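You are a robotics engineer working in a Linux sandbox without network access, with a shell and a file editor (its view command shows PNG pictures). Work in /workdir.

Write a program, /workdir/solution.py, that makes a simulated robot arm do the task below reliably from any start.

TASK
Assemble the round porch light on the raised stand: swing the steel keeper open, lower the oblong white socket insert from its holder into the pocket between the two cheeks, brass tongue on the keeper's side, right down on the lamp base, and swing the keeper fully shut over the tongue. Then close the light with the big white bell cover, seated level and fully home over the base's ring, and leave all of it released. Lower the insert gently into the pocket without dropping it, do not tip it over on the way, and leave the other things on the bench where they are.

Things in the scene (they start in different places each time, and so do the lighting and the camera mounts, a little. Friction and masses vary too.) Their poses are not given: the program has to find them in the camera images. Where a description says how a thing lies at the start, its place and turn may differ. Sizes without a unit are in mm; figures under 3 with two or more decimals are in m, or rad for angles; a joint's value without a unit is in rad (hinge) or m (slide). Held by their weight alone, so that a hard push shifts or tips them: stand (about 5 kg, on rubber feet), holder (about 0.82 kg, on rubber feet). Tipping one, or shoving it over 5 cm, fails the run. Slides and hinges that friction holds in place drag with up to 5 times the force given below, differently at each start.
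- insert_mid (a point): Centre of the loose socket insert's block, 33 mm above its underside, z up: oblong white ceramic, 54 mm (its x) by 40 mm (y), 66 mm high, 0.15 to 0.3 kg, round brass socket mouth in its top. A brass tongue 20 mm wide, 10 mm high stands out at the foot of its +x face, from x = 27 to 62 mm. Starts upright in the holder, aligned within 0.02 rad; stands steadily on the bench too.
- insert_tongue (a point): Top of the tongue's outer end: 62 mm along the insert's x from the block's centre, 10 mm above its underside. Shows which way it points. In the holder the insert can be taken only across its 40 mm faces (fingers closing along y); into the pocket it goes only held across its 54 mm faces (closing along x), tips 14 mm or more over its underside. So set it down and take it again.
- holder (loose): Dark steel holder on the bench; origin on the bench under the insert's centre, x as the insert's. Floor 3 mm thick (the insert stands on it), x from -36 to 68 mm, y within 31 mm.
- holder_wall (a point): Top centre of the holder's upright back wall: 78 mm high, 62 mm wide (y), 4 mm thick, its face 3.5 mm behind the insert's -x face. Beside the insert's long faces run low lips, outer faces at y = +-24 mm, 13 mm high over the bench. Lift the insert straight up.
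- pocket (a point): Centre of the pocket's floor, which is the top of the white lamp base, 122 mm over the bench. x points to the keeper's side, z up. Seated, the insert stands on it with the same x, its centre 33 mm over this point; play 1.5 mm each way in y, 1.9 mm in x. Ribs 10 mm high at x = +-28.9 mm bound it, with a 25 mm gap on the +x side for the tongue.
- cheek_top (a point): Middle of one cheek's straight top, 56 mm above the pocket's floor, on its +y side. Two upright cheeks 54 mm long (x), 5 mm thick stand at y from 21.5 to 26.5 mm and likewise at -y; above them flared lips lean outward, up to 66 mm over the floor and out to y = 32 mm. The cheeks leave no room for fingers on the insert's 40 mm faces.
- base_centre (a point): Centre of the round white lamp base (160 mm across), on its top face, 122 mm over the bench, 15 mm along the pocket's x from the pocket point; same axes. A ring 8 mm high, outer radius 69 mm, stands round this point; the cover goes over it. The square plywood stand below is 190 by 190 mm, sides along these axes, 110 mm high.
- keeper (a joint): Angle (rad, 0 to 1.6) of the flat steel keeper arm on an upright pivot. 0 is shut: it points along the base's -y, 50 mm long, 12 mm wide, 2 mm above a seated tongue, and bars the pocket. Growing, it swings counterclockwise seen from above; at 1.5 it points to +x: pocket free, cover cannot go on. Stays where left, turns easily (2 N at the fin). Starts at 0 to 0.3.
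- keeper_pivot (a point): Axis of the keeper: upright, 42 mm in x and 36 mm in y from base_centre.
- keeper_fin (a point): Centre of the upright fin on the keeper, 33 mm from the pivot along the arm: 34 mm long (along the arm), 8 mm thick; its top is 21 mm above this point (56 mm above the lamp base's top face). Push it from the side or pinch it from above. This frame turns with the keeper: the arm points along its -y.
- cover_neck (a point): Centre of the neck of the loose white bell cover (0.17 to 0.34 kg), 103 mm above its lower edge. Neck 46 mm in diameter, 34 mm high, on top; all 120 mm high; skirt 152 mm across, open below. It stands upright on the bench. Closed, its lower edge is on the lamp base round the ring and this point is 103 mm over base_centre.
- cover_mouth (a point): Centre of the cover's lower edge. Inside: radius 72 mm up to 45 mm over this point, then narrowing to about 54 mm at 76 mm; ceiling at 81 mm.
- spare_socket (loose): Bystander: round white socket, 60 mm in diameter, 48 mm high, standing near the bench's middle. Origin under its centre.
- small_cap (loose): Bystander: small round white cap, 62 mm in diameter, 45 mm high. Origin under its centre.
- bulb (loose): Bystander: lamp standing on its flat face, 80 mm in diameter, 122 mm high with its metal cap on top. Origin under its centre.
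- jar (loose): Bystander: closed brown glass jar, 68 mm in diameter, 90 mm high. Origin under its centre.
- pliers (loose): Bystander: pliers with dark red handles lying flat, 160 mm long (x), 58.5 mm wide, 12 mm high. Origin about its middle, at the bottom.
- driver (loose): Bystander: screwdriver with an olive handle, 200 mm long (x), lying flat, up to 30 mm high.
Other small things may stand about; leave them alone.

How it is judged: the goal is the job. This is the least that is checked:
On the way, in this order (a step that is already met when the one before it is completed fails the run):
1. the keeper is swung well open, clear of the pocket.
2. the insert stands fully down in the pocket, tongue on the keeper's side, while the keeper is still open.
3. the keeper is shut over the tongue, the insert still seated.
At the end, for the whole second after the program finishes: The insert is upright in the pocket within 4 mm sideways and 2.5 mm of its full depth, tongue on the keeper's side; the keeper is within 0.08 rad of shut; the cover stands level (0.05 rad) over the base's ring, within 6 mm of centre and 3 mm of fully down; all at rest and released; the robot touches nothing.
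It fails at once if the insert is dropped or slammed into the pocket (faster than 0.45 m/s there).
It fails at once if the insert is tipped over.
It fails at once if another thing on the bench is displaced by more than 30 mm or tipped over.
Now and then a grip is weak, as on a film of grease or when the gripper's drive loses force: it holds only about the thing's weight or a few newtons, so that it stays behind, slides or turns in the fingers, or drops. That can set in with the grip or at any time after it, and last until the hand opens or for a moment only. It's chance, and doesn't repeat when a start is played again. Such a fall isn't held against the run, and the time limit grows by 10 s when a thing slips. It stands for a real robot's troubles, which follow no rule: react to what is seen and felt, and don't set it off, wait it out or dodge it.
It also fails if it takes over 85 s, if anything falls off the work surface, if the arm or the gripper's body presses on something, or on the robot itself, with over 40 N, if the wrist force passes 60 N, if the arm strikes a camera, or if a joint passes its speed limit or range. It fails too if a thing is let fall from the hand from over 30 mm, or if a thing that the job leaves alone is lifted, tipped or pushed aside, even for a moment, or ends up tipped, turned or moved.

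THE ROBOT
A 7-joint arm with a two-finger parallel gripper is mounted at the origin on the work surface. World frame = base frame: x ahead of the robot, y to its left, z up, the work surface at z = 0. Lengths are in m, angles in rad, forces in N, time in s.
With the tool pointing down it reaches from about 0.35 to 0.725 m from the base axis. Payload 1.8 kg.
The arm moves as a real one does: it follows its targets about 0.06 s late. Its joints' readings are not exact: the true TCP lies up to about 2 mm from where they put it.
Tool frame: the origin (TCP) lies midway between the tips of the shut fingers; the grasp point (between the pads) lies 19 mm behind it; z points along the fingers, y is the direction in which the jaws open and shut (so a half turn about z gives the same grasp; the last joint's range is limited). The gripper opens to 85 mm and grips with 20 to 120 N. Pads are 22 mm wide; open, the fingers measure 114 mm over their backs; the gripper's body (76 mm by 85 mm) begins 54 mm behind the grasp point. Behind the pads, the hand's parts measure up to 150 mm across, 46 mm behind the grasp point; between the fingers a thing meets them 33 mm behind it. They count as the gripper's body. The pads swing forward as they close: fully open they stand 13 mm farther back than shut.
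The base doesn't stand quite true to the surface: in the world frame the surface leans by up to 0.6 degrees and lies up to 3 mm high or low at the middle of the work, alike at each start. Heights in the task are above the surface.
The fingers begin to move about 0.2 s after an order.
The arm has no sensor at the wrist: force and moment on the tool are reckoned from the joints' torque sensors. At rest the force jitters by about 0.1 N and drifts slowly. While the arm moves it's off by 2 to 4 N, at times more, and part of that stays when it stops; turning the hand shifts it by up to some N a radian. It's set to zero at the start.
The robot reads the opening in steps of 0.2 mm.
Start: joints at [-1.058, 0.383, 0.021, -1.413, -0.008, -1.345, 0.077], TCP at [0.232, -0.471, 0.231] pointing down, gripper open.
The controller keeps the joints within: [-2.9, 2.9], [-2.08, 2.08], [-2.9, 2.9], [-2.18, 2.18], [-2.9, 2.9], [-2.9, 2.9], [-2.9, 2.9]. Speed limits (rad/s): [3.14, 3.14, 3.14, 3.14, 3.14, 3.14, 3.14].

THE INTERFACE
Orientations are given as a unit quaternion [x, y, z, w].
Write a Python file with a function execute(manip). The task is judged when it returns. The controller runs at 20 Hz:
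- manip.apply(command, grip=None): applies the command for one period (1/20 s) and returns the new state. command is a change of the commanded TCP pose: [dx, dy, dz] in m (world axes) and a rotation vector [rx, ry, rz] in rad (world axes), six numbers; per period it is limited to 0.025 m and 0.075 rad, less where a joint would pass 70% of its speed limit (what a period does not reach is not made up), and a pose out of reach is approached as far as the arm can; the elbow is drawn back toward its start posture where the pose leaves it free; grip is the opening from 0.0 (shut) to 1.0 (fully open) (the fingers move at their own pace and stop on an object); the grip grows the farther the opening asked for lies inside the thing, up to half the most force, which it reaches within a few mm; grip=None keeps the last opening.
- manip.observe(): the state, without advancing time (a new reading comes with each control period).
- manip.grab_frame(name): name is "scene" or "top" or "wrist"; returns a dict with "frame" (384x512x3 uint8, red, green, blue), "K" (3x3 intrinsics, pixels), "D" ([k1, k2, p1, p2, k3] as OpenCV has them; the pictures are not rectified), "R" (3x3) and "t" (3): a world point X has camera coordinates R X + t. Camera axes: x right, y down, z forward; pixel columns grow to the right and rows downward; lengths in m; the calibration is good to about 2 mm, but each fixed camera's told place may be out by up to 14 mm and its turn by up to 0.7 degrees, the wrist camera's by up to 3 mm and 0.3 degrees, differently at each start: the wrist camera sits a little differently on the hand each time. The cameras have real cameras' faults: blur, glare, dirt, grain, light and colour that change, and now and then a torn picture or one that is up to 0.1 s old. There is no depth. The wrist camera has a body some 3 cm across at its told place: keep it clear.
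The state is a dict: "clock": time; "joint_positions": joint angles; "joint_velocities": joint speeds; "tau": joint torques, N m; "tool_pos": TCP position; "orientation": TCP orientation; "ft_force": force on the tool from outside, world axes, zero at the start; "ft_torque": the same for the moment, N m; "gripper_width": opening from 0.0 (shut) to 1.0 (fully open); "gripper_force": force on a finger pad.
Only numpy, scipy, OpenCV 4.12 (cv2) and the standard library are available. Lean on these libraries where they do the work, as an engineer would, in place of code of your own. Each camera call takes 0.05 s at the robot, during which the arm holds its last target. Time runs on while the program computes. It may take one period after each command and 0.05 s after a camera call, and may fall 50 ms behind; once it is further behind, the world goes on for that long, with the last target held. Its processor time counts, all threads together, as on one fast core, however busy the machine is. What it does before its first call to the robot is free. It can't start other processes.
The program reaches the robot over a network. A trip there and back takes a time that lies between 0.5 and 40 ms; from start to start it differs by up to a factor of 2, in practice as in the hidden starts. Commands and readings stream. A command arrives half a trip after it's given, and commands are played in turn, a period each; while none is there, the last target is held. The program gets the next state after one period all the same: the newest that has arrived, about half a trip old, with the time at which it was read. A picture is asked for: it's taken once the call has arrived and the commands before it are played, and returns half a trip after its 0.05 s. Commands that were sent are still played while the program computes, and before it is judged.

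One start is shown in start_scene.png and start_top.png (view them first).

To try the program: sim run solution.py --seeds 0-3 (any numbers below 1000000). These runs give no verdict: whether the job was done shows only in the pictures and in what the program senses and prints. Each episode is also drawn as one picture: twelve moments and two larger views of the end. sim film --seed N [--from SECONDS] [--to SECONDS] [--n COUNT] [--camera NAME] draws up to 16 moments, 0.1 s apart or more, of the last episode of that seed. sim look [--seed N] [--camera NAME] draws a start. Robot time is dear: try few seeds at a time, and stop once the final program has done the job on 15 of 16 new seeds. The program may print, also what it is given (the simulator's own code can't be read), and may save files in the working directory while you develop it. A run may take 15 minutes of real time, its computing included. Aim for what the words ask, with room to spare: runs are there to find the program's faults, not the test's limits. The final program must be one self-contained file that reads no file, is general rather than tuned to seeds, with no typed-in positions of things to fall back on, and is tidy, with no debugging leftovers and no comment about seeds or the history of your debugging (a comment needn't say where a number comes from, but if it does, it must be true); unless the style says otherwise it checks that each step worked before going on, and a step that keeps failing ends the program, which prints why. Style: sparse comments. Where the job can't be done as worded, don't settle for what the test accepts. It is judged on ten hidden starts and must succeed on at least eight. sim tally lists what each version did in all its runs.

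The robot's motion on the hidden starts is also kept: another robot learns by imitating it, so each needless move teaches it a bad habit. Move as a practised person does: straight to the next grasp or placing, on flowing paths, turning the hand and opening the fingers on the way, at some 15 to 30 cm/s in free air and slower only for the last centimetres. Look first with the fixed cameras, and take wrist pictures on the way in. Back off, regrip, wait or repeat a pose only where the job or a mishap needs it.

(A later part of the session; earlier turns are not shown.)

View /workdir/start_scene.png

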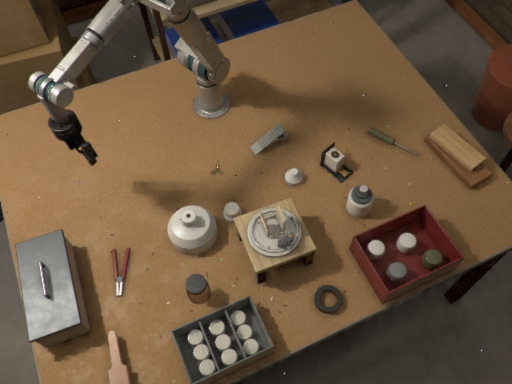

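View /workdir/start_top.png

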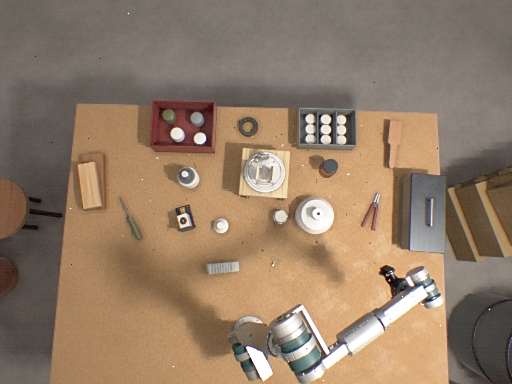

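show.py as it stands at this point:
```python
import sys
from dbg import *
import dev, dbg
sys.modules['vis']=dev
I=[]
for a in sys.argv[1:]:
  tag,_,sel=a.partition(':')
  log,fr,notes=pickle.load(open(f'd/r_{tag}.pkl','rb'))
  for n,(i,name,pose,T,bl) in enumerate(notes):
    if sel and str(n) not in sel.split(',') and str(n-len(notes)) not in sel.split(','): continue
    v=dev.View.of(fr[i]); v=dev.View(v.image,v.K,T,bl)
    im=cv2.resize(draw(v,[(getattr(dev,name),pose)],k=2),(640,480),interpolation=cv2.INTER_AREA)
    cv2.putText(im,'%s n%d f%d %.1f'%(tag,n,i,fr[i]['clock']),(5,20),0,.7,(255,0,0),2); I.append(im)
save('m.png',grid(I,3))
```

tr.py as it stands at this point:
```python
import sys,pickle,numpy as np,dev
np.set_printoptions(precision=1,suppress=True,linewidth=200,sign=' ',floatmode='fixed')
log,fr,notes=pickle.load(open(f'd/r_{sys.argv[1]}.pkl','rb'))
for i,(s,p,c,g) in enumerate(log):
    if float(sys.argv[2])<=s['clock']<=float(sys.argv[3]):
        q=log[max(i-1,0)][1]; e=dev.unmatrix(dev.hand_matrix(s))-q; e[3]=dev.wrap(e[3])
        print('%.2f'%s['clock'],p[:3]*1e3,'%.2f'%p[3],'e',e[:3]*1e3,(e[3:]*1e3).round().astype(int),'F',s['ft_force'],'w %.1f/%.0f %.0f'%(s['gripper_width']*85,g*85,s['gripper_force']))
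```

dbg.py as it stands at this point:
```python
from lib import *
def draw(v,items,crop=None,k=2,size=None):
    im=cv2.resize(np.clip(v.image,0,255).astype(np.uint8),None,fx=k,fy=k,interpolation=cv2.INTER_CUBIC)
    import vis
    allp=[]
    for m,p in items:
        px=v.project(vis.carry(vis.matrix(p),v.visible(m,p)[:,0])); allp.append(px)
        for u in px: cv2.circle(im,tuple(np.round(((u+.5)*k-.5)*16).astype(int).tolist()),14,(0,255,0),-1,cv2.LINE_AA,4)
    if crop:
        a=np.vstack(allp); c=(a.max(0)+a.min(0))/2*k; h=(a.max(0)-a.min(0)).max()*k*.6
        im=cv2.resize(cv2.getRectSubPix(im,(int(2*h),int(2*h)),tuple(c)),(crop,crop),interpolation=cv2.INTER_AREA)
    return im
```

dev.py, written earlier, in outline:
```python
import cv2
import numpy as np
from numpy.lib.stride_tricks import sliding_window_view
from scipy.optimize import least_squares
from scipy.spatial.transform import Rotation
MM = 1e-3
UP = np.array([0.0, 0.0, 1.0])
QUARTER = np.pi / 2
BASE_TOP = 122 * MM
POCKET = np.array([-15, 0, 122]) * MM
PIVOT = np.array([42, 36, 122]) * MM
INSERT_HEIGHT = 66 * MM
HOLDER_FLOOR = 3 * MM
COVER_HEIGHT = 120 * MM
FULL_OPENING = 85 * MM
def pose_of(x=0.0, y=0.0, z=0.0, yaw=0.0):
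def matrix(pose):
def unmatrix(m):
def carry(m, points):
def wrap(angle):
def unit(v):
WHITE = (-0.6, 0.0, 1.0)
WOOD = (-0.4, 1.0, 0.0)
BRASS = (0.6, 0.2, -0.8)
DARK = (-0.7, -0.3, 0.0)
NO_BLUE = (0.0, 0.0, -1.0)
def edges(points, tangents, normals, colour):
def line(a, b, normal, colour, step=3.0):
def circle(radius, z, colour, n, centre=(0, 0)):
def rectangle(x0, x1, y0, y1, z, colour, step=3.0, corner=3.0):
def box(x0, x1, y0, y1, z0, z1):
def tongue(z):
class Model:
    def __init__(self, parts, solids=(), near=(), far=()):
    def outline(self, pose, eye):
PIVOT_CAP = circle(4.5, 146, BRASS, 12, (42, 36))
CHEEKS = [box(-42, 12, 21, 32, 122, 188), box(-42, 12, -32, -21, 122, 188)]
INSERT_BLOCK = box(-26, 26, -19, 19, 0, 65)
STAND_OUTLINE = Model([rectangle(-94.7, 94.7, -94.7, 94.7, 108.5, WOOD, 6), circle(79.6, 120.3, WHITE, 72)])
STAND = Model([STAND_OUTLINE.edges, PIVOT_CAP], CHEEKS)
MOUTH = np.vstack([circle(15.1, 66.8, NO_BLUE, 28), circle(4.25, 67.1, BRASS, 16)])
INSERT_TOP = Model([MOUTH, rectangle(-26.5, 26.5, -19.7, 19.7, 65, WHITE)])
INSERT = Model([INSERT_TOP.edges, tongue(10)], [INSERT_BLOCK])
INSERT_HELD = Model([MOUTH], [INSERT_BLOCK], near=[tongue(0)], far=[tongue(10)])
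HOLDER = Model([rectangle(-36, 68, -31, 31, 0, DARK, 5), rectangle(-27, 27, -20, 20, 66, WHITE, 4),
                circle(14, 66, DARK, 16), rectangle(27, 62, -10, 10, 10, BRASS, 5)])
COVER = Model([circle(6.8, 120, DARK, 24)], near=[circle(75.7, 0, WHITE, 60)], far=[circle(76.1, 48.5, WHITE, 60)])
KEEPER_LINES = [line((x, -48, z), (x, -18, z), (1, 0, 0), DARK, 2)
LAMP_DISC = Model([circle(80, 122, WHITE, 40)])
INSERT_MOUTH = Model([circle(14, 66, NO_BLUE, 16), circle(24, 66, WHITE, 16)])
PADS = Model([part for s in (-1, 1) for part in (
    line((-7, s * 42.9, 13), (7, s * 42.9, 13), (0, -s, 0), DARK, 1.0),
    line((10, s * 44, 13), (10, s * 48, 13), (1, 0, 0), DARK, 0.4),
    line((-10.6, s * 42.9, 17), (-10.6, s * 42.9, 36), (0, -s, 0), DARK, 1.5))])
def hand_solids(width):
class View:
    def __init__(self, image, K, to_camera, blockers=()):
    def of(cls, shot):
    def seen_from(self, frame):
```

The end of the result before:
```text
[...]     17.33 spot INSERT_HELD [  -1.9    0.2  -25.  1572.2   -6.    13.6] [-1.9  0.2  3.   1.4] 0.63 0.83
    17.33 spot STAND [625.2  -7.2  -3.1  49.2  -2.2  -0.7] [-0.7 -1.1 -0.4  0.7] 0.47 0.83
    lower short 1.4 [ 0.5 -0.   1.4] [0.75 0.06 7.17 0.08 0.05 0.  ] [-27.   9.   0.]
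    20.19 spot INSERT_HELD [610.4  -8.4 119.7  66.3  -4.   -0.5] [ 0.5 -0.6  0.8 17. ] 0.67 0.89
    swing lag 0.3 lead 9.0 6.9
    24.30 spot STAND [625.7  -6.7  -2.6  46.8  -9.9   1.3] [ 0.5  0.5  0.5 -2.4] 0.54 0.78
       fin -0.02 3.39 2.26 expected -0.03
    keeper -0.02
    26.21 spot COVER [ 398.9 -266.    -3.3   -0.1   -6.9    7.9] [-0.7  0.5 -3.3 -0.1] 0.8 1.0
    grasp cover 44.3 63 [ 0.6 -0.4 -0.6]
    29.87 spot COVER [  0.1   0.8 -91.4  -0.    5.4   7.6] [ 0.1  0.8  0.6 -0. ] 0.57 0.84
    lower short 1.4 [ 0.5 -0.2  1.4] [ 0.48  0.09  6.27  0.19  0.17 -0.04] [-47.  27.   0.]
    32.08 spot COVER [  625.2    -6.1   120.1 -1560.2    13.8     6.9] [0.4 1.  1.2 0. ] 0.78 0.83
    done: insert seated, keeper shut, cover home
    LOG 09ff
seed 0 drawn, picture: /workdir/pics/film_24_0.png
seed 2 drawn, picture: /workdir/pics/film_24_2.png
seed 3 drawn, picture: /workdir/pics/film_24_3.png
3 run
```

```bash
cd /workdir; python3 show.py 9487:1,7,9,10 fc36:1,7 09ff:0,1,9; python3 tr.py 9487 28.9 33; python3 tr.py fc36 22.5 25.4;python3 tr.py fc36 6 8.2
```

View /workdir/m.png

View /workdir/pics/film_24_0.png

```text
28.94 [615.4 -75.5 291.1] -1.90 e [-0.9  0.5 -2.0] [-6  5 -1] F [ 5.3 -3.0 -1.5] w 44.1/36 62
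28.99 [616.8 -73.9 290.9] -1.90 e [-0.5  0.9 -1.6] [-4  5 -1] F [ 4.8 -2.4 -3.5] w 44.1/36 62
29.04 [617.6 -73.0 290.4] -1.90 e [-0.2  0.6 -1.0] [-4  3  0] F [ 4.5 -2.7 -4.1] w 44.1/36 62
29.09 [618.0 -72.5 289.9] -1.90 e [-0.0 -0.2 -0.5] [-4  1  1] F [ 4.7 -3.7 -2.8] w 44.1/36 62
29.14 [618.2 -72.3 289.5] -1.90 e [ 0.1 -0.9 -0.2] [-4 -1  2] F [ 4.3 -4.1 -2.7] w 44.1/36 62
29.19 [618.2 -72.2 289.3] -1.90 e [ 0.1 -0.8 -0.0] [-3 -1  1] F [ 4.2 -3.8 -2.9] w 44.1/36 62
29.31 [618.2 -72.2 288.2] -1.90 e [ 0.2 -0.1 -0.1] [-3  0  0] F [ 4.7 -3.3 -3.4] w 44.1/36 62
29.36 [618.2 -72.1 286.2] -1.90 e [ 0.3 -0.4  1.1] [-3 -1  1] F [ 4.4 -3.4 -3.1] w 44.1/36 62
29.41 [618.1 -72.0 283.2] -1.90 e [ 0.9 -0.7  2.6] [-2 -1  4] F [ 4.7 -3.3 -2.8] w 44.1/36 62
29.46 [618.0 -71.9 279.2] -1.90 e [ 1.6 -0.9  2.8] [-2 -1  5] F [ 4.7 -3.3 -2.9] w 44.1/36 62
29.51 [617.9 -71.8 274.2] -1.90 e [ 2.2 -0.4  2.2] [-1  1  5] F [ 3.7 -2.8 -2.4] w 44.1/36 62
29.56 [617.9 -71.7 268.7] -1.90 e [ 2.4  0.1  2.0] [-1  2  5] F [ 3.8 -2.4 -2.3] w 44.1/36 62
29.61 [617.9 -71.7 263.2] -1.90 e [ 2.1  0.1  1.6] [ 0  1  4] F [ 5.2 -2.7 -4.4] w 44.1/36 62
29.66 [617.9 -71.7 257.7] -1.90 e [ 1.6  0.5  1.5] [ 0  1  3] F [ 5.0 -3.1 -2.2] w 44.1/36 62
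29.71 [617.9 -71.7 252.2] -1.90 e [ 1.4  0.6  1.5] [ 0  1  2] F [ 4.9 -2.5 -3.3] w 44.1/36 62
29.76 [617.9 -71.7 246.7] -1.90 e [ 1.3  0.4  1.8] [ 0  1  3] F [ 3.4 -2.0 -2.1] w 44.1/36 62
29.81 [617.9 -71.7 241.2] -1.90 e [ 1.1  0.0  2.3] [ 0  0  4] F [ 4.3 -1.8 -3.3] w 44.1/36 62
29.86 [617.9 -71.7 235.7] -1.90 e [ 1.0 -0.2  2.6] [ 0  0  4] F [ 3.9 -2.9 -2.1] w 44.1/36 62
29.91 [617.9 -71.7 231.0] -1.90 e [ 0.9 -0.1  2.6] [ 0  0  4] F [ 4.0 -2.7 -3.4] w 44.1/36 62
29.96 [617.9 -71.7 227.5] -1.90 e [ 0.7  0.1  2.0] [ 0  1  3] F [ 3.8 -2.2 -2.5] w 44.1/36 62
30.01 [617.9 -71.7 224.9] -1.90 e [ 0.6  0.3  1.4] [ 0  1  2] F [ 5.4 -2.7 -3.7] w 44.1/36 62
30.06 [617.9 -71.7 223.0] -1.90 e [ 0.6  0.2  1.1] [ 0  1  2] F [ 4.5 -4.0 -3.4] w 44.1/36 62
30.11 [617.9 -71.7 221.5] -1.90 e [ 0.6 -0.1  0.9] [ 0  0  2] F [ 4.1 -3.2 -2.8] w 44.1/36 62
30.16 [617.9 -71.7 220.2] -1.90 e [ 0.7 -0.3  0.8] [ 0  0  2] F [ 5.2 -2.2 -2.5] w 44.1/36 62
30.21 [617.9 -71.7 219.0] -1.90 e [ 0.7 -0.4  0.8] [-1  0  3] F [ 4.2 -2.5 -2.7] w 44.1/36 62
30.26 [617.9 -71.7 217.7] -1.90 e [ 0.6 -0.6  1.5] [-1 -1  3] F [ 4.8 -2.2  1.1] w 44.1/36 62
30.31 [617.9 -71.7 216.5] -1.90 e [ 0.4 -1.0  2.5] [-3 -2  3] F [ 6.1 -3.1  3.8] w 44.1/36 63
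30.36 [617.9 -71.7 217.4] -1.90 e [-0.2 -0.6  2.4] [-3  0  1] F [ 4.7 -2.5 -3.3] w 44.1/36 62
30.41 [617.9 -71.7 219.8] -1.90 e [-0.6  0.1 -0.5] [-3  1 -3] F [ 4.7 -2.8 -4.4] w 44.1/36 62
30.46 [617.9 -71.7 222.4] -1.90 e [-0.3  0.1 -2.4] [-3  1 -1] F [ 5.2 -3.1 -2.9] w 44.1/36 62
30.51 [617.6 -71.5 224.6] -1.90 e [-0.3 -0.5 -3.9] [-2 -2 -1] F [ 5.3 -3.1 -3.5] w 44.1/36 62
30.56 [616.9 -70.9 225.9] -1.90 e [-0.8 -0.2 -4.5] [-3  0 -5] F [ 4.1 -3.2 -2.5] w 44.1/36 62
30.61 [616.2 -70.3 226.2] -1.90 e [-0.1 -1.3 -4.8] [-2 -2 -4] F [ 6.1 -2.9 -3.0] w 44.1/36 62
30.66 [615.9 -70.1 226.2] -1.90 e [ 0.1 -2.0 -4.3] [-2 -3 -4] F [ 3.9 -3.2 -2.7] w 44.1/36 62
30.71 [615.9 -70.1 226.2] -1.90 e [ 0.2 -1.3 -3.4] [-2  0 -4] F [ 4.5 -2.3 -1.3] w 44.1/36 62
30.76 [615.9 -70.1 225.2] -1.90 e [ 0.2 -1.4 -2.8] [-2 -2 -3] F [ 3.8 -2.6 -1.5] w 44.1/36 62
30.81 [615.9 -70.1 223.2] -1.90 e [ 0.3 -1.2 -1.4] [-1 -2 -2] F [ 4.5 -2.7 -1.7] w 44.1/36 62
30.86 [615.9 -70.1 221.7] -1.90 e [ 0.7 -0.6  0.5] [-1  0 -1] F [ 4.5 -2.8 -1.6] w 44.1/36 62
30.91 [615.9 -70.1 220.4] -1.90 e [ 1.5 -0.3  1.1] [ 0  0  2] F [ 3.9 -3.5 -1.8] w 44.1/36 62
30.96 [615.9 -70.1 219.2] -1.90 e [ 2.1  0.2  1.1] [ 1  1  4] F [ 3.5 -3.3 -3.0] w 44.1/36 62
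31.01 [615.9 -70.1 217.9] -1.90 e [ 2.4  1.0  1.4] [ 1  3  5] F [ 5.8 -2.6 -0.1] w 44.1/36 62
31.06 [615.9 -70.1 216.7] -1.90 e [ 2.3  1.3  2.4] [ 2  1  6] F [ 5.2 -2.8  1.7] w 44.1/36 62
31.11 [615.9 -70.1 215.4] -1.90 e [ 2.4  2.2  3.0] [ 3  2  7] F [ 5.0 -1.0  4.7] w 44.1/36 63
31.16 [615.9 -70.1 216.5] -1.90 e [ 2.2  1.9  3.9] [ 3  1  7] F [ 5.5 -1.0  6.1] w 44.1/36 63
31.21 [615.9 -70.1 219.1] -1.90 e [ 2.1  1.6  2.8] [ 3  1  7] F [ 5.8 -1.4  4.0] w 44.1/36 63
31.26 [615.9 -70.1 221.9] -1.90 e [ 1.7  1.4  0.4] [ 5  0  7] F [ 7.5 -2.1  0.4] w 44.1/36 62
31.31 [615.7 -70.3 224.0] -1.90 e [ 0.2  0.8 -1.8] [14 -2  2] F [ 5.8 -2.5 -2.6] w 44.1/36 62
31.36 [614.9 -70.9 225.3] -1.90 e [-0.7  1.1 -3.1] [10 -1 -3] F [ 4.3 -2.7 -2.7] w 44.1/36 62
31.41 [614.2 -71.4 225.6] -1.90 e [-0.8  1.9 -3.3] [ 8  1 -5] F [ 4.9 -1.8 -3.2] w 44.1/36 62
31.46 [613.9 -71.6 225.6] -1.90 e [-0.3  1.4 -2.4] [ 8 -1 -3] F [ 3.3 -2.5 -2.5] w 44.1/36 62
31.51 [613.9 -71.6 225.6] -1.90 e [-0.1  0.8 -1.5] [ 6 -2 -1] F [ 3.9 -2.8 -2.6] w 44.1/36 62
31.56 [613.9 -71.6 224.6] -1.90 e [-0.2  0.8 -1.4] [ 5 -1 -1] F [ 3.5 -2.5 -2.6] w 44.1/36 62
31.61 [613.9 -71.6 222.7] -1.90 e [-0.2  0.6 -0.5] [ 3  0 -2] F [ 3.5 -2.8 -3.0] w 44.1/36 62
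31.66 [613.9 -71.6 221.3] -1.90 e [ 0.2  0.3  1.5] [ 3 -1  0] F [ 3.9 -2.9 -2.2] w 44.1/36 62
31.71 [613.9 -71.6 220.1] -1.90 e [ 0.9 -0.1  2.7] [ 2  0  3] F [ 4.6 -2.3 -2.2] w 44.1/36 62
31.76 [613.9 -71.6 218.8] -1.90 e [ 1.6 -0.3  2.8] [ 1  0  5] F [ 3.7 -2.6 -3.1] w 44.1/36 62
31.81 [613.9 -71.6 217.6] -1.90 e [ 2.0 -0.2  2.8] [ 1  2  7] F [ 4.0 -3.2 -1.8] w 44.1/36 62
31.86 [613.9 -71.6 216.3] -1.90 e [ 2.0 -0.1  2.9] [ 0  2  8] F [ 5.8 -3.2 -2.5] w 44.1/36 62
31.91 [613.9 -71.6 215.1] -1.90 e [ 1.7 -0.1  2.9] [ 0  2  7] F [ 5.9 -3.2 -2.5] w 44.1/36 62
31.96 [613.9 -71.6 213.8] -1.90 e [ 1.7  0.0  3.1] [ 0  2  7] F [ 5.4 -2.6 -2.9] w 44.1/36 62
32.01 [613.9 -71.6 212.6] -1.90 e [ 1.6  0.0  3.3] [ 0  2  8] F [ 5.4 -1.9 -2.0] w 44.1/36 62
32.06 [613.9 -71.6 211.3] -1.90 e [ 1.6 -0.1  3.4] [ 0  2  8] F [ 5.1 -2.2 -1.6] w 44.1/36 62
32.11 [613.9 -71.6 210.1] -1.90 e [ 1.6 -0.2  3.1] [ 0  2  8] F [ 5.8 -2.8 -2.1] w 44.1/36 62
32.16 [613.9 -71.6 208.8] -1.90 e [ 1.8 -0.0  3.1] [-1  3  8] F [ 6.1 -2.4  3.6] w 44.1/36 63
32.21 [613.9 -71.6 209.9] -1.90 e [ 1.8 -0.0  4.3] [-1  3  8] F [ 5.3 -2.3  5.7] w 44.1/72 63
32.26 [613.9 -71.6 212.1] -1.90 e [ 1.8 -0.1  3.2] [-1  3  8] F [ 5.6 -2.3  5.4] w 44.1/72 63
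32.31 [613.9 -71.6 213.2] -1.90 e [ 1.7 -0.1  1.1] [-1  2  8] F [ 7.5 -2.1  3.4] w 44.1/72 63
32.36 [613.9 -71.6 213.2] -1.90 e [ 1.6 -0.2  0.1] [-1  2  7] F [ 8.0 -2.0  1.0] w 44.1/72 62
32.41 [613.9 -71.6 213.2] -1.90 e [-0.1 -0.2 -0.4] [ 0  0  1] F [ 6.4 -0.8 -2.5] w 48.8/72 0
32.46 [613.9 -71.6 213.6] -1.90 e [-1.9 -0.5 -0.8] [ 0 -2 -5] F [ 3.8 -2.7 -2.1] w 56.0/72 0
32.51 [613.9 -71.6 215.4] -1.90 e [-2.1 -1.6 -1.0] [ 0 -5 -5] F [ 3.8 -3.6 -2.0] w 63.3/72 0
32.56 [613.9 -71.6 219.5] -1.90 e [-2.1 -1.4 -1.8] [-2 -3 -6] F [ 4.2 -3.6 -1.7] w 70.3/72 0
32.61 [613.9 -71.6 226.4] -1.90 e [-1.9 -2.1 -2.8] [-3 -4 -6] F [ 2.9 -4.5 -1.3] w 72.0/72 0
32.66 [613.9 -71.6 235.6] -1.90 e [-1.5 -2.4 -4.6] [-4 -4 -7] F [ 5.4 -4.0 -1.4] w 72.0/72 0
32.71 [613.9 -71.6 245.8] -1.90 e [-0.9 -2.0 -6.6] [-4 -3 -7] F [ 3.6 -2.0 -0.9] w 72.0/72 0
32.76 [613.9 -71.6 255.2] -1.90 e [-0.1 -2.2 -7.3] [-4 -3 -6] F [ 3.6 -4.1  0.7] w 72.0/72 0
32.81 [613.9 -71.6 262.3] -1.90 e [ 0.3 -2.5 -6.7] [-4 -4 -4] F [ 3.6 -2.8  0.2] w 72.0/72 0
32.86 [613.9 -71.6 266.6] -1.90 e [ 0.6 -2.5 -5.7] [-4 -4 -2] F [ 3.5 -3.0 -0.1] w 72.0/72 0
32.91 [613.9 -71.6 268.6] -1.90 e [ 0.7 -2.4 -4.7] [-3 -4 -1] F [ 3.7 -3.3  0.0] w 72.0/72 0
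32.96 [613.9 -71.6 269.1] -1.90 e [ 0.6 -2.1 -3.7] [-3 -3 -1] F [ 4.8 -3.4  0.1] w 72.0/72 0
22.52 [701.1 -39.9 196.0] -0.49 e [-2.0  1.6  3.8] [-5  1  0] F [ 0.1  0.8 -1.6] w 27.9/28 0
22.57 [704.4 -39.5 195.9] -0.44 e [-2.0  1.9  3.7] [-4  1  0] F [-0.0 -0.8 -0.8] w 27.9/28 0
22.62 [707.1 -39.2 195.8] -0.40 e [-1.9  2.0  3.7] [-3  1  0] F [-0.2  1.5  0.2] w 27.9/28 0
22.67 [709.2 -39.0 195.7] -0.36 e [-1.8  2.1  3.6] [-1  0  0] F [ 0.3  0.1 -0.8] w 27.9/28 0
22.72 [710.7 -38.9 195.4] -0.34 e [-1.6  1.9  3.6] [ 1  0  0] F [ 0.4  0.1  1.0] w 27.9/28 0
22.77 [711.7 -38.7 194.4] -0.32 e [-1.4  1.6  3.6] [ 3  0  0] F [-0.9  0.3  0.4] w 27.9/28 0
22.82 [712.2 -38.7 192.2] -0.32 e [-1.4  1.2  3.9] [ 6  0 -1] F [ 0.2  1.9  0.9] w 27.9/28 0
22.87 [712.5 -38.6 188.4] -0.31 e [-0.9  0.9  4.6] [ 6 -1 -1] F [ 0.5  0.8  0.1] w 27.9/28 0
22.92 [712.5 -38.6 183.4] -0.31 e [ 1.1  0.5  6.3] [ 5 -6  1] F [ 0.5  1.1  2.2] w 27.9/28 0
22.97 [712.6 -38.6 177.6] -0.31 e [ 1.7  0.1  6.8] [ 4 -7  2] F [-1.0  1.4  0.8] w 27.9/28 0
23.02 [712.6 -38.6 172.0] -0.31 e [ 1.6 -0.1  5.8] [ 3 -5  3] F [ 0.5  0.6  1.0] w 27.9/28 0
23.07 [712.6 -38.5 167.2] -0.31 e [ 1.2 -0.3  4.5] [ 2 -3  3] F [-0.5  0.1  0.3] w 27.9/28 0
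23.12 [712.6 -38.5 163.7] -0.31 e [ 0.9 -0.5  3.3] [ 1 -1  2] F [-0.5 -0.0  0.2] w 27.9/28 0
23.17 [712.6 -38.6 161.6] -0.31 e [ 0.7 -0.6  2.2] [ 0  0  2] F [-0.6  1.1 -1.1] w 27.9/14 0
23.22 [712.5 -39.0 160.8] -0.32 e [ 0.5 -0.7  1.4] [-1  1  2] F [ 0.0  1.3 -0.4] w 27.9/14 0
23.27 [712.2 -39.9 160.6] -0.35 e [ 0.6 -0.2  0.9] [ 0  0  2] F [ 0.3  1.5  0.4] w 27.9/14 0
23.32 [711.6 -41.4 160.6] -0.39 e [ 0.6  0.5  0.5] [ 3  0  2] F [-0.2  0.5 -0.4] w 27.9/14 0
23.37 [710.6 -43.5 160.6] -0.44 e [ 0.3  1.4 -0.2] [ 8  1  1] F [ 0.1  1.7  1.3] w 23.2/14 0
23.42 [709.3 -46.0 160.6] -0.50 e [ 0.1  2.9 -1.2] [ 13   2   4] F [-2.3 -0.8  4.4] w 16.0/14 3
23.47 [707.6 -48.6 160.5] -0.56 e [ 2.2  7.0 -1.4] [ 17   1  15] F [ 3.3  1.5  0.9] w 14.1/14 1
23.52 [705.4 -51.4 160.5] -0.62 e [ 3.5 10.4 -1.2] [ 20   2  22] F [ 4.6  5.3  0.4] w 14.1/14 2
23.57 [703.0 -54.1 160.5] -0.69 e [ 5.3 13.7 -1.1] [ 22   3  30] F [ 8.4  5.4 -0.1] w 14.1/14 3
23.62 [700.4 -56.5 160.5] -0.75 e [ 6.4 14.8 -1.0] [ 24   2  32] F [10.4  5.0 -0.5] w 14.1/14 4
23.67 [697.6 -58.7 160.5] -0.81 e [ 7.0 14.1 -0.9] [ 25   2  31] F [ 10.1   3.9   0.4] w 14.1/14 4
23.72 [694.8 -60.5 160.4] -0.87 e [ 7.4 11.9 -0.9] [25 -1 27] F [ 8.6  1.6  0.8] w 14.1/14 4
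23.77 [691.9 -62.0 160.4] -0.94 e [ 7.5 10.0 -0.8] [24 -1 25] F [ 7.1  2.0  2.1] w 14.1/14 4
23.82 [688.9 -63.2 160.4] -1.00 e [ 7.8  9.0 -0.8] [ 23   0  24] F [ 8.2  2.8  2.1] w 14.1/14 4
23.87 [685.9 -64.2 160.4] -1.06 e [ 8.4  8.4 -0.8] [ 23   0  24] F [ 9.0  1.7  2.9] w 14.1/14 4
23.92 [683.0 -64.8 160.4] -1.12 e [ 8.7  7.6 -0.9] [ 22   0  24] F [ 7.0  1.7  3.1] w 14.1/14 4
23.97 [680.2 -65.1 160.3] -1.19 e [ 9.0  7.0 -1.0] [ 22   1  24] F [ 8.0  0.9  1.2] w 14.1/14 4
24.02 [677.6 -65.2 160.3] -1.25 e [ 9.4  6.5 -1.0] [ 21   1  25] F [ 9.0  1.3  3.5] w 14.1/14 4
24.07 [674.9 -65.1 160.3] -1.31 e [ 9.7  5.9 -1.0] [ 11   1  26] F [ 9.6  0.1  4.4] w 14.1/14 4
24.12 [672.4 -64.8 160.3] -1.37 e [ 9.7  5.2 -0.9] [  9   1  24] F [ 11.4   0.3   1.4] w 14.1/14 6
24.17 [669.9 -64.3 160.3] -1.44 e [ 9.7  4.4 -0.9] [  8   2  22] F [ 11.6   0.2   1.5] w 14.1/14 6
24.22 [667.6 -63.7 160.3] -1.50 e [ 9.7  3.7 -0.9] [  8   1  22] F [12.7 -0.4  2.5] w 14.1/14 6
24.27 [665.4 -62.9 160.3] -1.56 e [ 9.7  3.0 -0.9] [  8   1  21] F [10.7 -1.4 -0.2] w 14.1/14 6
24.32 [663.3 -62.0 160.3] -1.62 e [ 9.6  2.3 -0.9] [  8   1  21] F [11.8 -1.9  0.3] w 14.1/14 6
24.37 [661.3 -60.9 160.3] -1.69 e [ 9.5  1.7 -0.9] [  8   1  21] F [11.4 -2.0  1.2] w 14.1/14 6
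24.42 [659.5 -59.8 160.3] -1.75 e [ 9.3  1.0 -0.9] [  8   1  20] F [ 9.9 -2.3  1.3] w 14.1/14 6
24.47 [658.1 -58.8 160.3] -1.80 e [ 9.2  0.5 -0.9] [  8   1  20] F [11.3 -1.9  0.5] w 14.1/14 6
24.52 [657.2 -58.1 160.3] -1.83 e [ 9.7 -0.0 -0.8] [  7   1  22] F [12.3 -2.8 -1.0] w 14.1/14 7
24.57 [656.7 -57.7 160.3] -1.85 e [10.4 -0.4 -0.8] [  9   0  25] F [15.6 -4.0 -0.3] w 14.1/14 8
24.62 [656.6 -57.5 160.3] -1.86 e [10.9 -0.8 -0.7] [16 -1 27] F [16.7 -4.4 -1.0] w 14.1/14 8
24.67 [656.6 -57.5 160.3] -1.86 e [11.1 -0.9 -0.7] [12 -1 27] F [16.9 -5.4 -1.3] w 14.1/14 9
24.72 [657.4 -57.7 160.3] -1.86 e [11.1 -0.9 -0.7] [  8   0  28] F [16.6 -4.7 -2.1] w 14.1/20 9
24.77 [660.2 -58.6 160.7] -1.86 e [10.4 -0.6 -0.7] [  7   0  27] F [14.8 -4.4 -3.1] w 14.1/20 8
24.82 [664.5 -59.9 162.3] -1.86 e [ 7.7  0.2 -0.9] [  5   1  23] F [10.4 -4.9 -5.9] w 14.1/20 6
24.87 [668.1 -60.9 166.1] -1.86 e [ 3.6  1.6 -2.4] [  3   2  13] F [ 7.0 -4.4 -5.0] w 14.1/20 3
24.92 [669.6 -61.4 172.4] -1.86 e [-1.3  2.7 -4.3] [ 1  3 -3] F [-1.5 -1.3 -2.7] w 18.7/20 0
24.97 [669.9 -61.5 180.5] -1.86 e [-2.3  1.2 -5.0] [ 0 -1 -6] F [-1.0 -1.6 -1.2] w 20.0/20 0
25.02 [669.9 -61.5 188.7] -1.86 e [ 0.2 -0.8 -5.5] [-1 -2  0] F [-0.8 -1.5  0.0] w 20.0/20 0
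25.07 [669.9 -61.5 195.2] -1.86 e [ 0.3 -1.8 -7.3] [-3 -2 -2] F [-1.4 -1.3 -1.1] w 20.0/20 0
25.12 [669.9 -61.5 199.1] -1.86 e [ 0.2 -2.5 -7.8] [-4 -2 -3] F [-0.1 -2.0  1.5] w 20.0/20 0
25.17 [669.9 -61.5 200.8] -1.86 e [ 0.4 -3.0 -6.5] [-4 -4 -2] F [-0.1 -2.0 -0.6] w 20.0/20 0
25.22 [669.9 -61.5 201.3] -1.86 e [ 0.5 -1.7 -5.0] [-4 -1 -2] F [-1.0 -1.7 -0.4] w 20.0/20 0
25.32 [669.8 -61.3 201.3] -1.86 e [ 0.4 -0.0 -3.2] [-2  0 -2] F [-1.0 -1.6 -2.0] w 20.0/20 0
25.38 [669.6 -60.8 201.3] -1.86 e [ 0.5  0.4 -2.6] [-1  0 -2] F [-1.7 -2.0 -0.7] w 20.0/20 0
6.02 [719.1 -17.9 161.0] -0.31 e [ -4.7 -19.2  -3.8] [-34   4 -37] F [-5.3 -2.4  1.1] w 20.0/20 3
6.07 [719.1 -16.2 161.0] -0.29 e [ -4.5 -20.6  -3.9] [-33   4 -38] F [-5.3 -3.1  1.7] w 20.0/20 3
6.12 [719.3 -14.9 161.0] -0.28 e [ -4.4 -21.5  -3.9] [-29   4 -39] F [-4.8 -3.2  1.9] w 20.0/20 3
6.17 [719.5 -14.1 161.0] -0.28 e [ -4.1 -21.9  -3.8] [-24   3 -41] F [-3.6 -3.9  1.0] w 20.0/20 3
6.22 [719.7 -13.4 161.0] -0.28 e [ -4.1 -22.0  -3.8] [-19   2 -43] F [-1.9 -4.3  0.6] w 20.0/20 3
6.27 [719.8 -12.9 161.0] -0.28 e [ -4.2 -22.5  -3.8] [-16   1 -45] F [-0.8 -5.2 -0.3] w 20.0/20 3
6.32 [720.0 -12.4 161.0] -0.28 e [ -4.4 -23.1  -3.8] [-16   1 -46] F [ 0.4 -5.9 -0.6] w 20.0/20 3
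6.37 [720.1 -11.8 161.0] -0.28 e [ -4.6 -23.5  -3.8] [-16   1 -47] F [ 0.3 -6.1 -2.1] w 20.0/20 3
6.42 [720.3 -11.3 161.0] -0.28 e [ -4.8 -24.0  -3.6] [-16   0 -48] F [ 0.5 -5.9 -3.6] w 20.0/20 3
6.47 [720.4 -10.8 161.0] -0.28 e [ -4.9 -24.5  -3.6] [-16   0 -48] F [-0.1 -6.2 -4.9] w 20.0/20 3
6.52 [720.5 -10.3 161.0] -0.28 e [ -5.0 -24.8  -3.5] [-17   0 -49] F [-0.6 -6.8 -5.0] w 20.0/20 3
6.57 [720.7  -9.8 161.0] -0.28 e [ -5.0 -25.0  -3.5] [-17   0 -49] F [-0.2 -6.3 -5.0] w 20.0/20 3
6.62 [720.8  -9.4 161.0] -0.28 e [ -4.9 -25.0  -3.6] [-17   0 -49] F [-0.6 -5.8 -5.2] w 20.0/20 3
6.67 [720.9  -9.0 161.0] -0.28 e [ -4.8 -25.1  -3.6] [-17   0 -49] F [-0.3 -5.7 -5.0] w 20.0/20 3
6.72 [721.0  -8.7 161.0] -0.28 e [ -4.8 -25.1  -3.5] [-17  -1 -49] F [ 0.5 -5.8 -5.7] w 20.0/20 3
6.77 [721.1  -8.5 161.0] -0.28 e [ -4.7 -25.2  -3.5] [-17  -1 -49] F [ 1.3 -5.7 -5.5] w 20.0/20 3
6.82 [721.1  -8.3 161.0] -0.28 e [ -4.7 -25.2  -3.5] [-17  -1 -49] F [ 1.3 -5.8 -5.0] w 20.0/20 3
6.87 [721.2  -8.1 161.0] -0.28 e [ -4.7 -25.2  -3.5] [-17  -1 -49] F [ 1.1 -5.7 -4.8] w 20.0/20 3
6.92 [721.2  -8.0 161.0] -0.28 e [ -4.7 -25.3  -3.5] [-17  -1 -49] F [ 1.1 -5.6 -5.1] w 20.0/20 3
6.97 [721.2  -7.8 161.0] -0.28 e [ -4.6 -25.4  -3.5] [-17  -1 -49] F [ 1.0 -5.5 -4.9] w 20.0/20 3
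7.02 [721.3  -7.7 161.0] -0.28 e [ -4.7 -25.4  -3.5] [-17  -1 -49] F [ 0.9 -5.9 -4.6] w 20.0/20 3
7.07 [721.3  -7.6 161.0] -0.28 e [ -4.7 -25.5  -3.5] [-17  -1 -49] F [ 0.7 -6.0 -4.9] w 20.0/20 3
7.12 [721.3  -7.5 161.0] -0.28 e [ -4.7 -25.5  -3.5] [-17  -1 -50] F [ 0.6 -5.9 -4.8] w 20.0/20 3
7.17 [721.4  -7.4 161.0] -0.28 e [ -4.7 -25.5  -3.5] [-17  -1 -50] F [ 0.7 -5.8 -4.7] w 20.0/20 3
7.22 [721.4  -7.4 161.0] -0.28 e [ -4.7 -25.6  -3.5] [-17  -1 -50] F [ 0.3 -5.6 -4.6] w 20.0/20 3
7.27 [721.0  -8.5 161.0] -0.28 e [ -4.7 -25.7  -3.6] [-17  -1 -50] F [ 0.3 -5.5 -4.4] w 20.0/68 3
7.32 [719.8 -12.8 161.4] -0.28 e [ -4.4 -24.5  -3.5] [-16  -1 -48] F [ 0.0 -5.3 -4.0] w 20.0/68 3
7.37 [717.7 -20.3 163.0] -0.28 e [ -3.1 -20.2  -4.0] [-14   0 -43] F [ 0.4 -2.4 -2.2] w 20.0/68 2
7.42 [715.4 -28.3 166.8] -0.28 e [ -1.2 -12.7  -5.3] [-13   1 -28] F [ 1.6 -1.5 -2.4] w 20.0/68 1
7.47 [713.6 -34.4 173.1] -0.28 e [-1.0 -1.6 -6.8] [-16  10   0] F [ 0.2  2.4 -2.1] w 24.7/68 0
7.52 [712.8 -37.4 181.2] -0.28 e [-2.1  2.9 -7.5] [-4 13 -2] F [ 1.4 -0.8 -1.1] w 31.9/68 0
7.57 [712.6 -38.1 189.4] -0.28 e [-2.7  5.5 -8.0] [-3 15  3] F [-2.2  2.8 -0.8] w 39.4/68 0
7.62 [712.6 -38.1 195.9] -0.28 e [-2.4  3.1 -7.2] [-2 11 -1] F [-0.6 -0.3  0.8] w 46.9/68 0
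7.67 [712.6 -38.1 199.8] -0.28 e [-2.1  1.2 -5.7] [-3  8 -2] F [ 0.9  0.9  0.1] w 54.3/68 0
7.72 [712.6 -38.1 201.5] -0.28 e [-1.8  0.4 -4.4] [-4  7 -1] F [ 0.9  0.3 -0.1] w 61.6/68 0
7.77 [712.6 -38.1 202.0] -0.28 e [-1.4  1.0 -3.2] [-4  6  1] F [-0.9  1.2  0.7] w 67.5/68 0
7.88 [712.5 -38.2 202.0] -0.28 e [-1.1  2.4 -2.2] [-3  5  1] F [-0.4  0.4 -0.8] w 67.9/68 0
7.93 [712.1 -38.6 202.0] -0.28 e [-1.0  3.2 -2.0] [-2  5  2] F [ 0.4  0.3 -0.4] w 67.9/68 0
7.98 [711.0 -39.7 202.0] -0.28 e [-0.7  3.6 -1.7] [-1  4  1] F [ 0.7 -0.4 -0.2] w 67.9/68 0
8.03 [709.0 -41.9 202.0] -0.28 e [ 0.3  5.4 -0.4] [ 0  2  3] F [ 0.8  1.6 -0.7] w 67.9/68 0
8.08 [705.6 -45.5 202.0] -0.27 e [ 1.6  6.9  0.9] [ 1 -1  6] F [ 0.5  2.7  1.3] w 67.9/68 0
8.13 [700.8 -50.6 202.0] -0.27 e [ 2.0  6.7  1.1] [ 1 -2  4] F [ 0.3  1.9  0.1] w 67.9/68 0
8.18 [694.6 -57.2 202.0] -0.26 e [ 2.2  6.1  1.0] [ 0 -2  3] F [ 0.4  1.8  0.0] w 67.9/68 0
```

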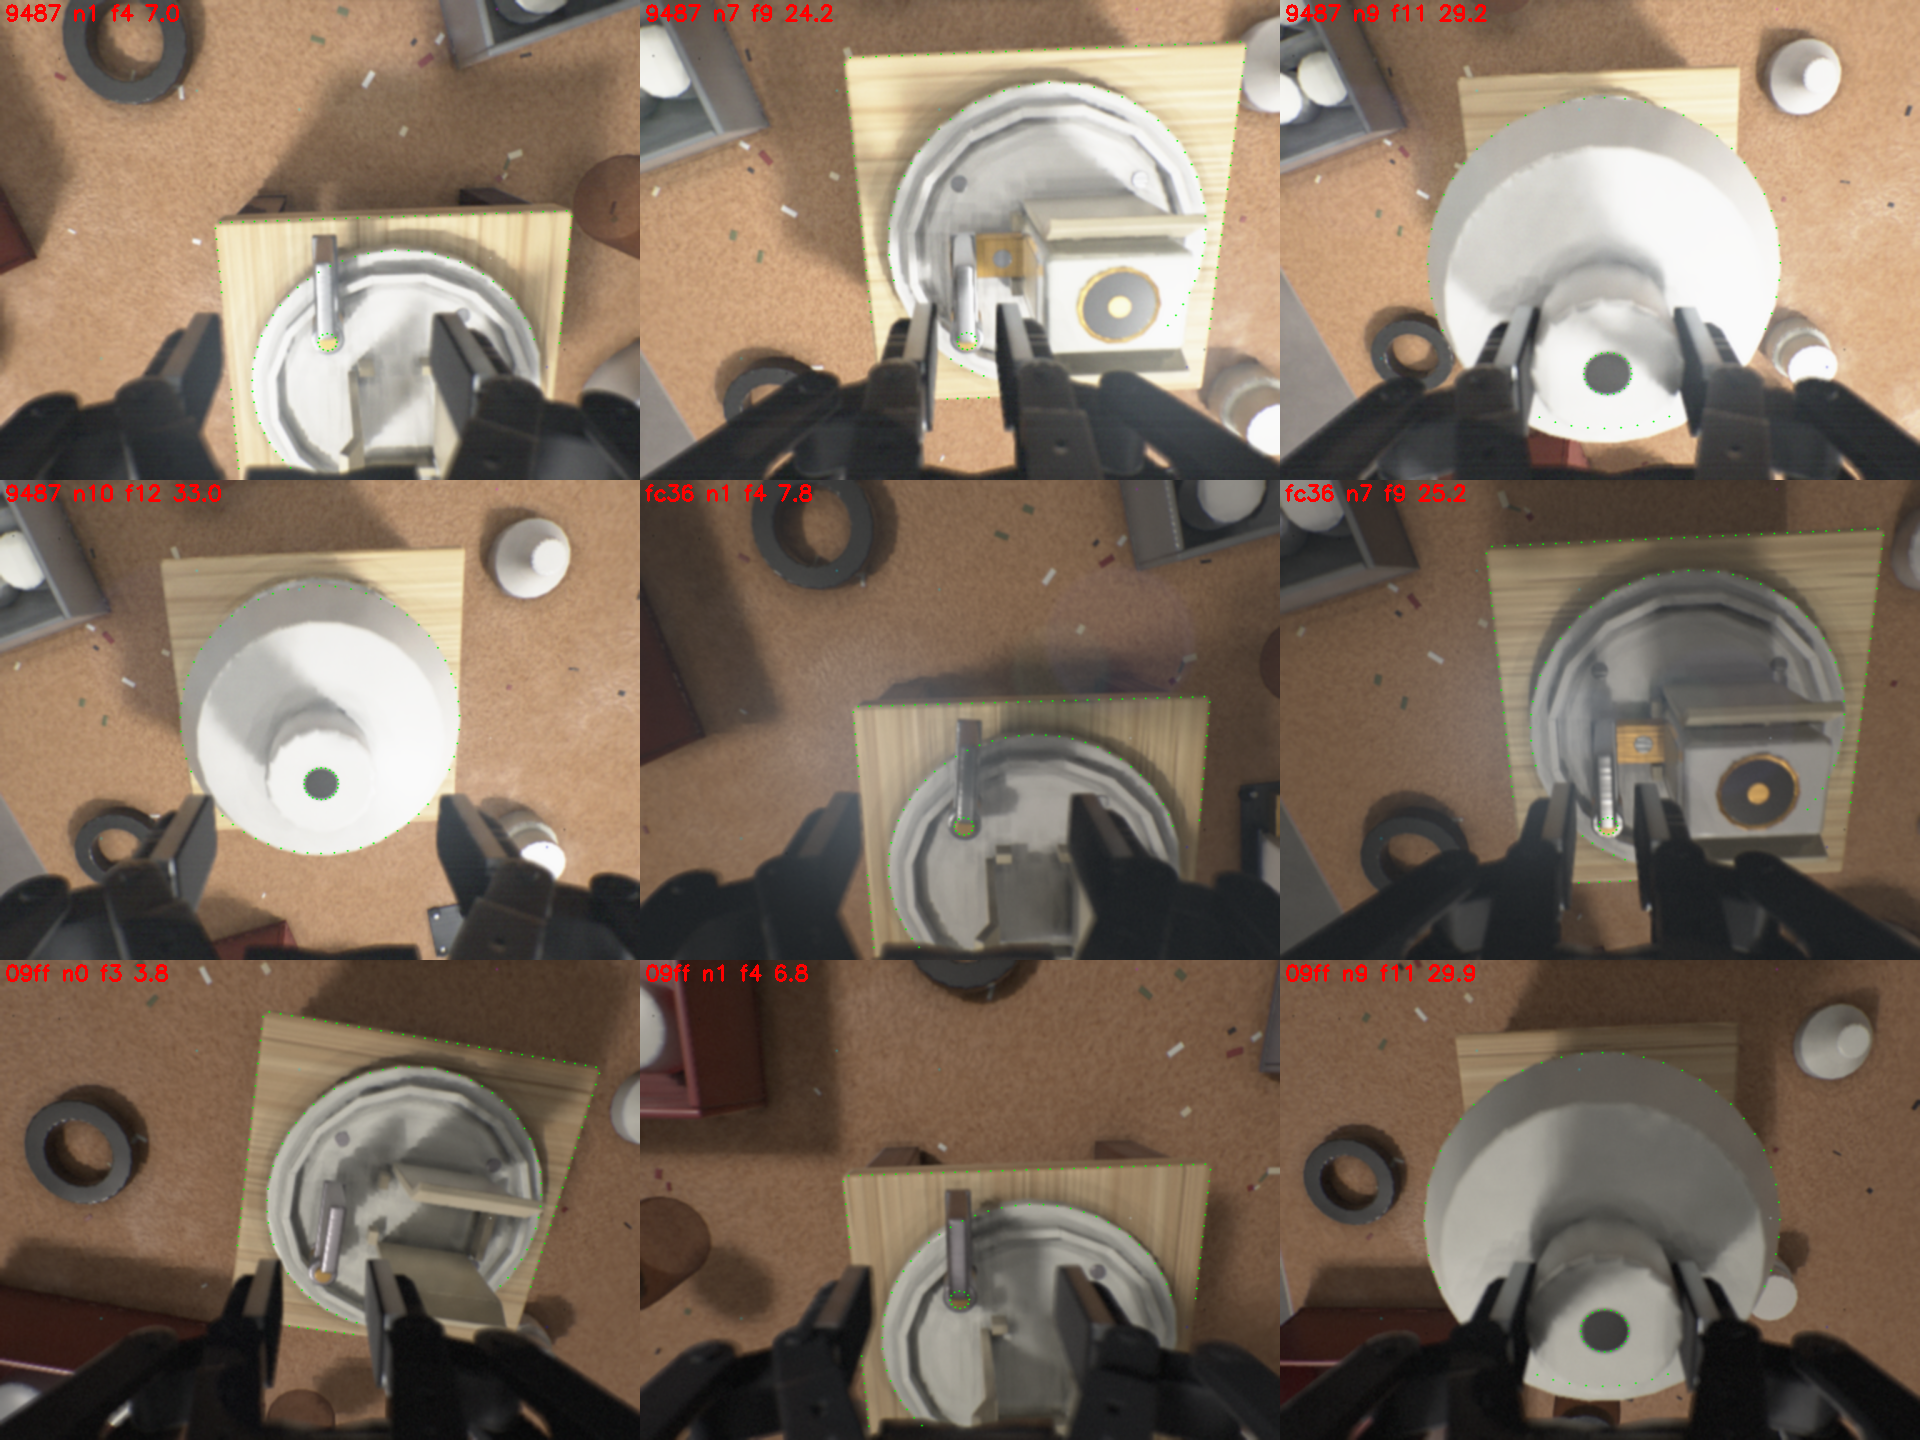

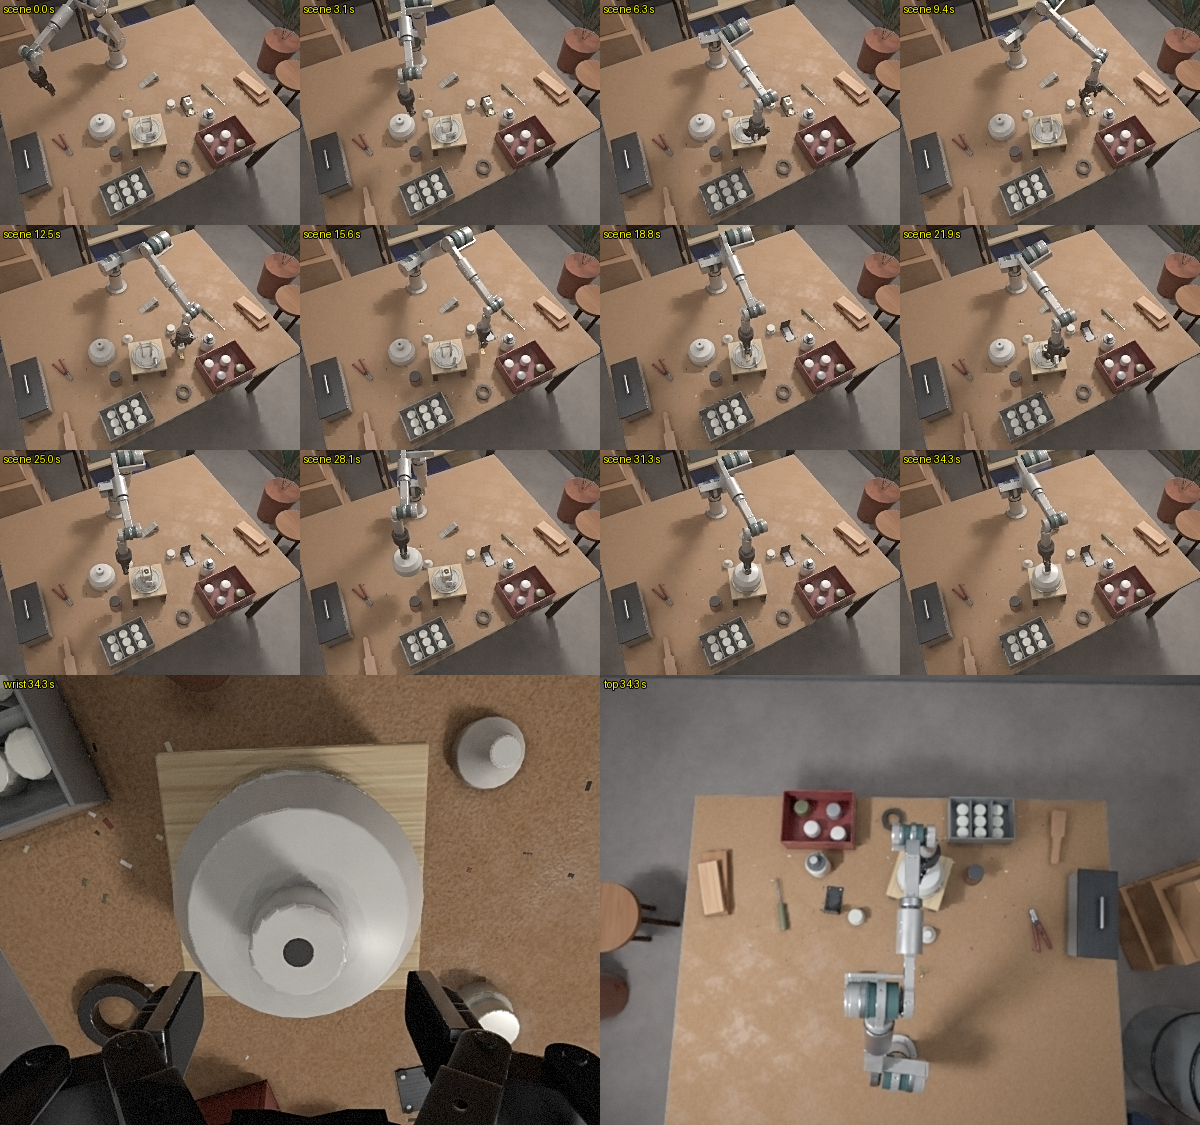

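```bash
cd /workdir; cat > t10.py <<'E'
from dbg import *
import dev,sys,glob,time,cProfile,pstats
from dev import *
np.set_printoptions(precision=1,suppress=True,linewidth=170)
D=[]
for tag in ('9487','fc36','09ff','70d4'):
    log,fr,notes=pickle.load(open(f'd/r_{tag}.pkl','rb'))
    for i,name,pose,T,bl in notes:
        if name=='COVER': v=View.of(fr[i]); pose=pose.copy();pose[3:]=0; D.append((View(v.image,v.K,T,bl),pose))
    V=np.array([l[0]['joint_velocities'] for l in log]); k=np.abs(V).max(1).argsort()[::-1][:4]; print(tag,[(round(log[i][0]['clock'],1),np.abs(V[i]).argmax()+1,round(np.abs(V[i]).max(),2)) for i in k])
for zs,zh,rs,sh in((48.5,120,76.1,0),(47.5,120.3,76.1,0),(47,120.3,76.1,1),(46,120.3,76.1,1),(47,120.3,76.3,1)):
    m=Model([circle(6.8,zh,DARK,24)],near=[circle(75.7,0,WHITE,60)],far=[circle(rs,zs,WHITE,60)]+[circle(60.3,79,WHITE,48)[:]]*sh)
    R=np.array([np.r_[(lambda r:np.r_[(r[0]-p)[[0,1,2,4,5]]*1e3,r[1]*100])(v.fit(m,p,ASKEW*[1,1,1,.001,1,1]))] for v,p in D]).reshape(4,3,-1)
    print(zs,zh,rs,sh,*R.mean(0),R[:,1].std(0))
g=pickle.load(open('d/g0.pkl','rb'))
class M:
    def grab_frame(s,n): return g[n]
j=Job.__new__(Job); j.manip=M()
for _ in range(2):t=time.process_time();j.survey();print(time.process_time()-t)
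cProfile.run('j.survey()','p');pstats.Stats('p').sort_stats('tottime').print_stats(8)
E
python3 t10.py
```

```text
9487 [(22.9, np.int64(7), np.float64(1.31)), (23.3, np.int64(7), np.float64(1.22)), (23.4, np.int64(7), np.float64(1.21)), (23.3, np.int64(7), np.float64(1.21))]
fc36 [(24.0, np.int64(7), np.float64(1.27)), (24.1, np.int64(7), np.float64(1.26)), (24.3, np.int64(7), np.float64(1.22)), (24.1, np.int64(7), np.float64(1.22))]
09ff [(23.4, np.int64(7), np.float64(1.21)), (23.5, np.int64(7), np.float64(1.2)), (23.4, np.int64(7), np.float64(1.2)), (23.4, np.int64(7), np.float64(1.2))]
70d4 [(24.0, np.int64(7), np.float64(1.2)), (24.0, np.int64(7), np.float64(1.2)), (23.9, np.int64(7), np.float64(1.2)), (24.1, np.int64(7), np.float64(1.2))]
48.5 120 76.1 0 [ 0.   0.2 -0.7 -6.5 10.4 97.3] [-0.1  0.  -0.5  8.7  6.  77.6] [-0.   0.3 -0.4 -7.2 13.9 77.1] [0.2 0.  0.9 2.3 3.3 4.1]
47.5 120.3 76.1 0 [ 0.1  0.3  0.1 -7.2 15.4 97. ] [-0.3  0.1  0.3 15.7  6.5 76.1] [-0.   0.4  0.4 -7.5 18.8 76.4] [0.2 0.  0.9 2.9 3.6 3.7]
47 120.3 76.1 1 [ 0.1  0.4  0.5 -7.9 17.  71.5] [-0.1  0.3  0.1 12.7  8.2 57. ] [-0.   0.4  0.7 -7.6 19.6 54.4] [ 0.7  0.4  1.3 13.2  5.5  2. ]
46 120.3 76.1 1 [ 0.1  0.5  1.3 -8.2 20.8 68.7] [ 0.5  0.2 -0.2  6.6  7.5 54.9] [-0.   0.5  1.6 -7.8 23.9 54. ] [ 0.9  0.5  1.4 16.7  6.1  4.6]
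47 120.3 76.3 1 [ 0.1  0.6 -0.2 -7.6 16.1 74.1] [-0.3  0.3 -0.3 12.5  8.1 58.3] [-0.   0.5  0.  -7.5 17.9 55.2] [ 0.6  0.4  1.2 12.7  5.3  3.9]
1.422789355
0.2603123630000006
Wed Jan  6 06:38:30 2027    p

         35845 function calls in 0.236 seconds

   Ordered by: internal time
   List reduced from 146 to 8 due to restriction <8>

   ncalls  tottime  percall  cumtime  percall filename:lineno(function)
       24    0.109    0.005    0.219    0.009 /workdir/dev.py:206(search)
     2136    0.036    0.000    0.036    0.000 {built-in method numpy._core._multiarray_umath.c_einsum}
       72    0.027    0.000    0.027    0.000 {warpPerspective}
        2    0.005    0.002    0.005    0.002 {undistort}
      144    0.004    0.000    0.004    0.000 {Sobel}
       75    0.004    0.000    0.004    0.000 {blur}
     2162    0.004    0.000    0.004    0.000 {method 'round' of 'numpy.ndarray' objects}
       43    0.003    0.000    0.003    0.000 {method 'argmax' of 'numpy.ndarray' objects}
```

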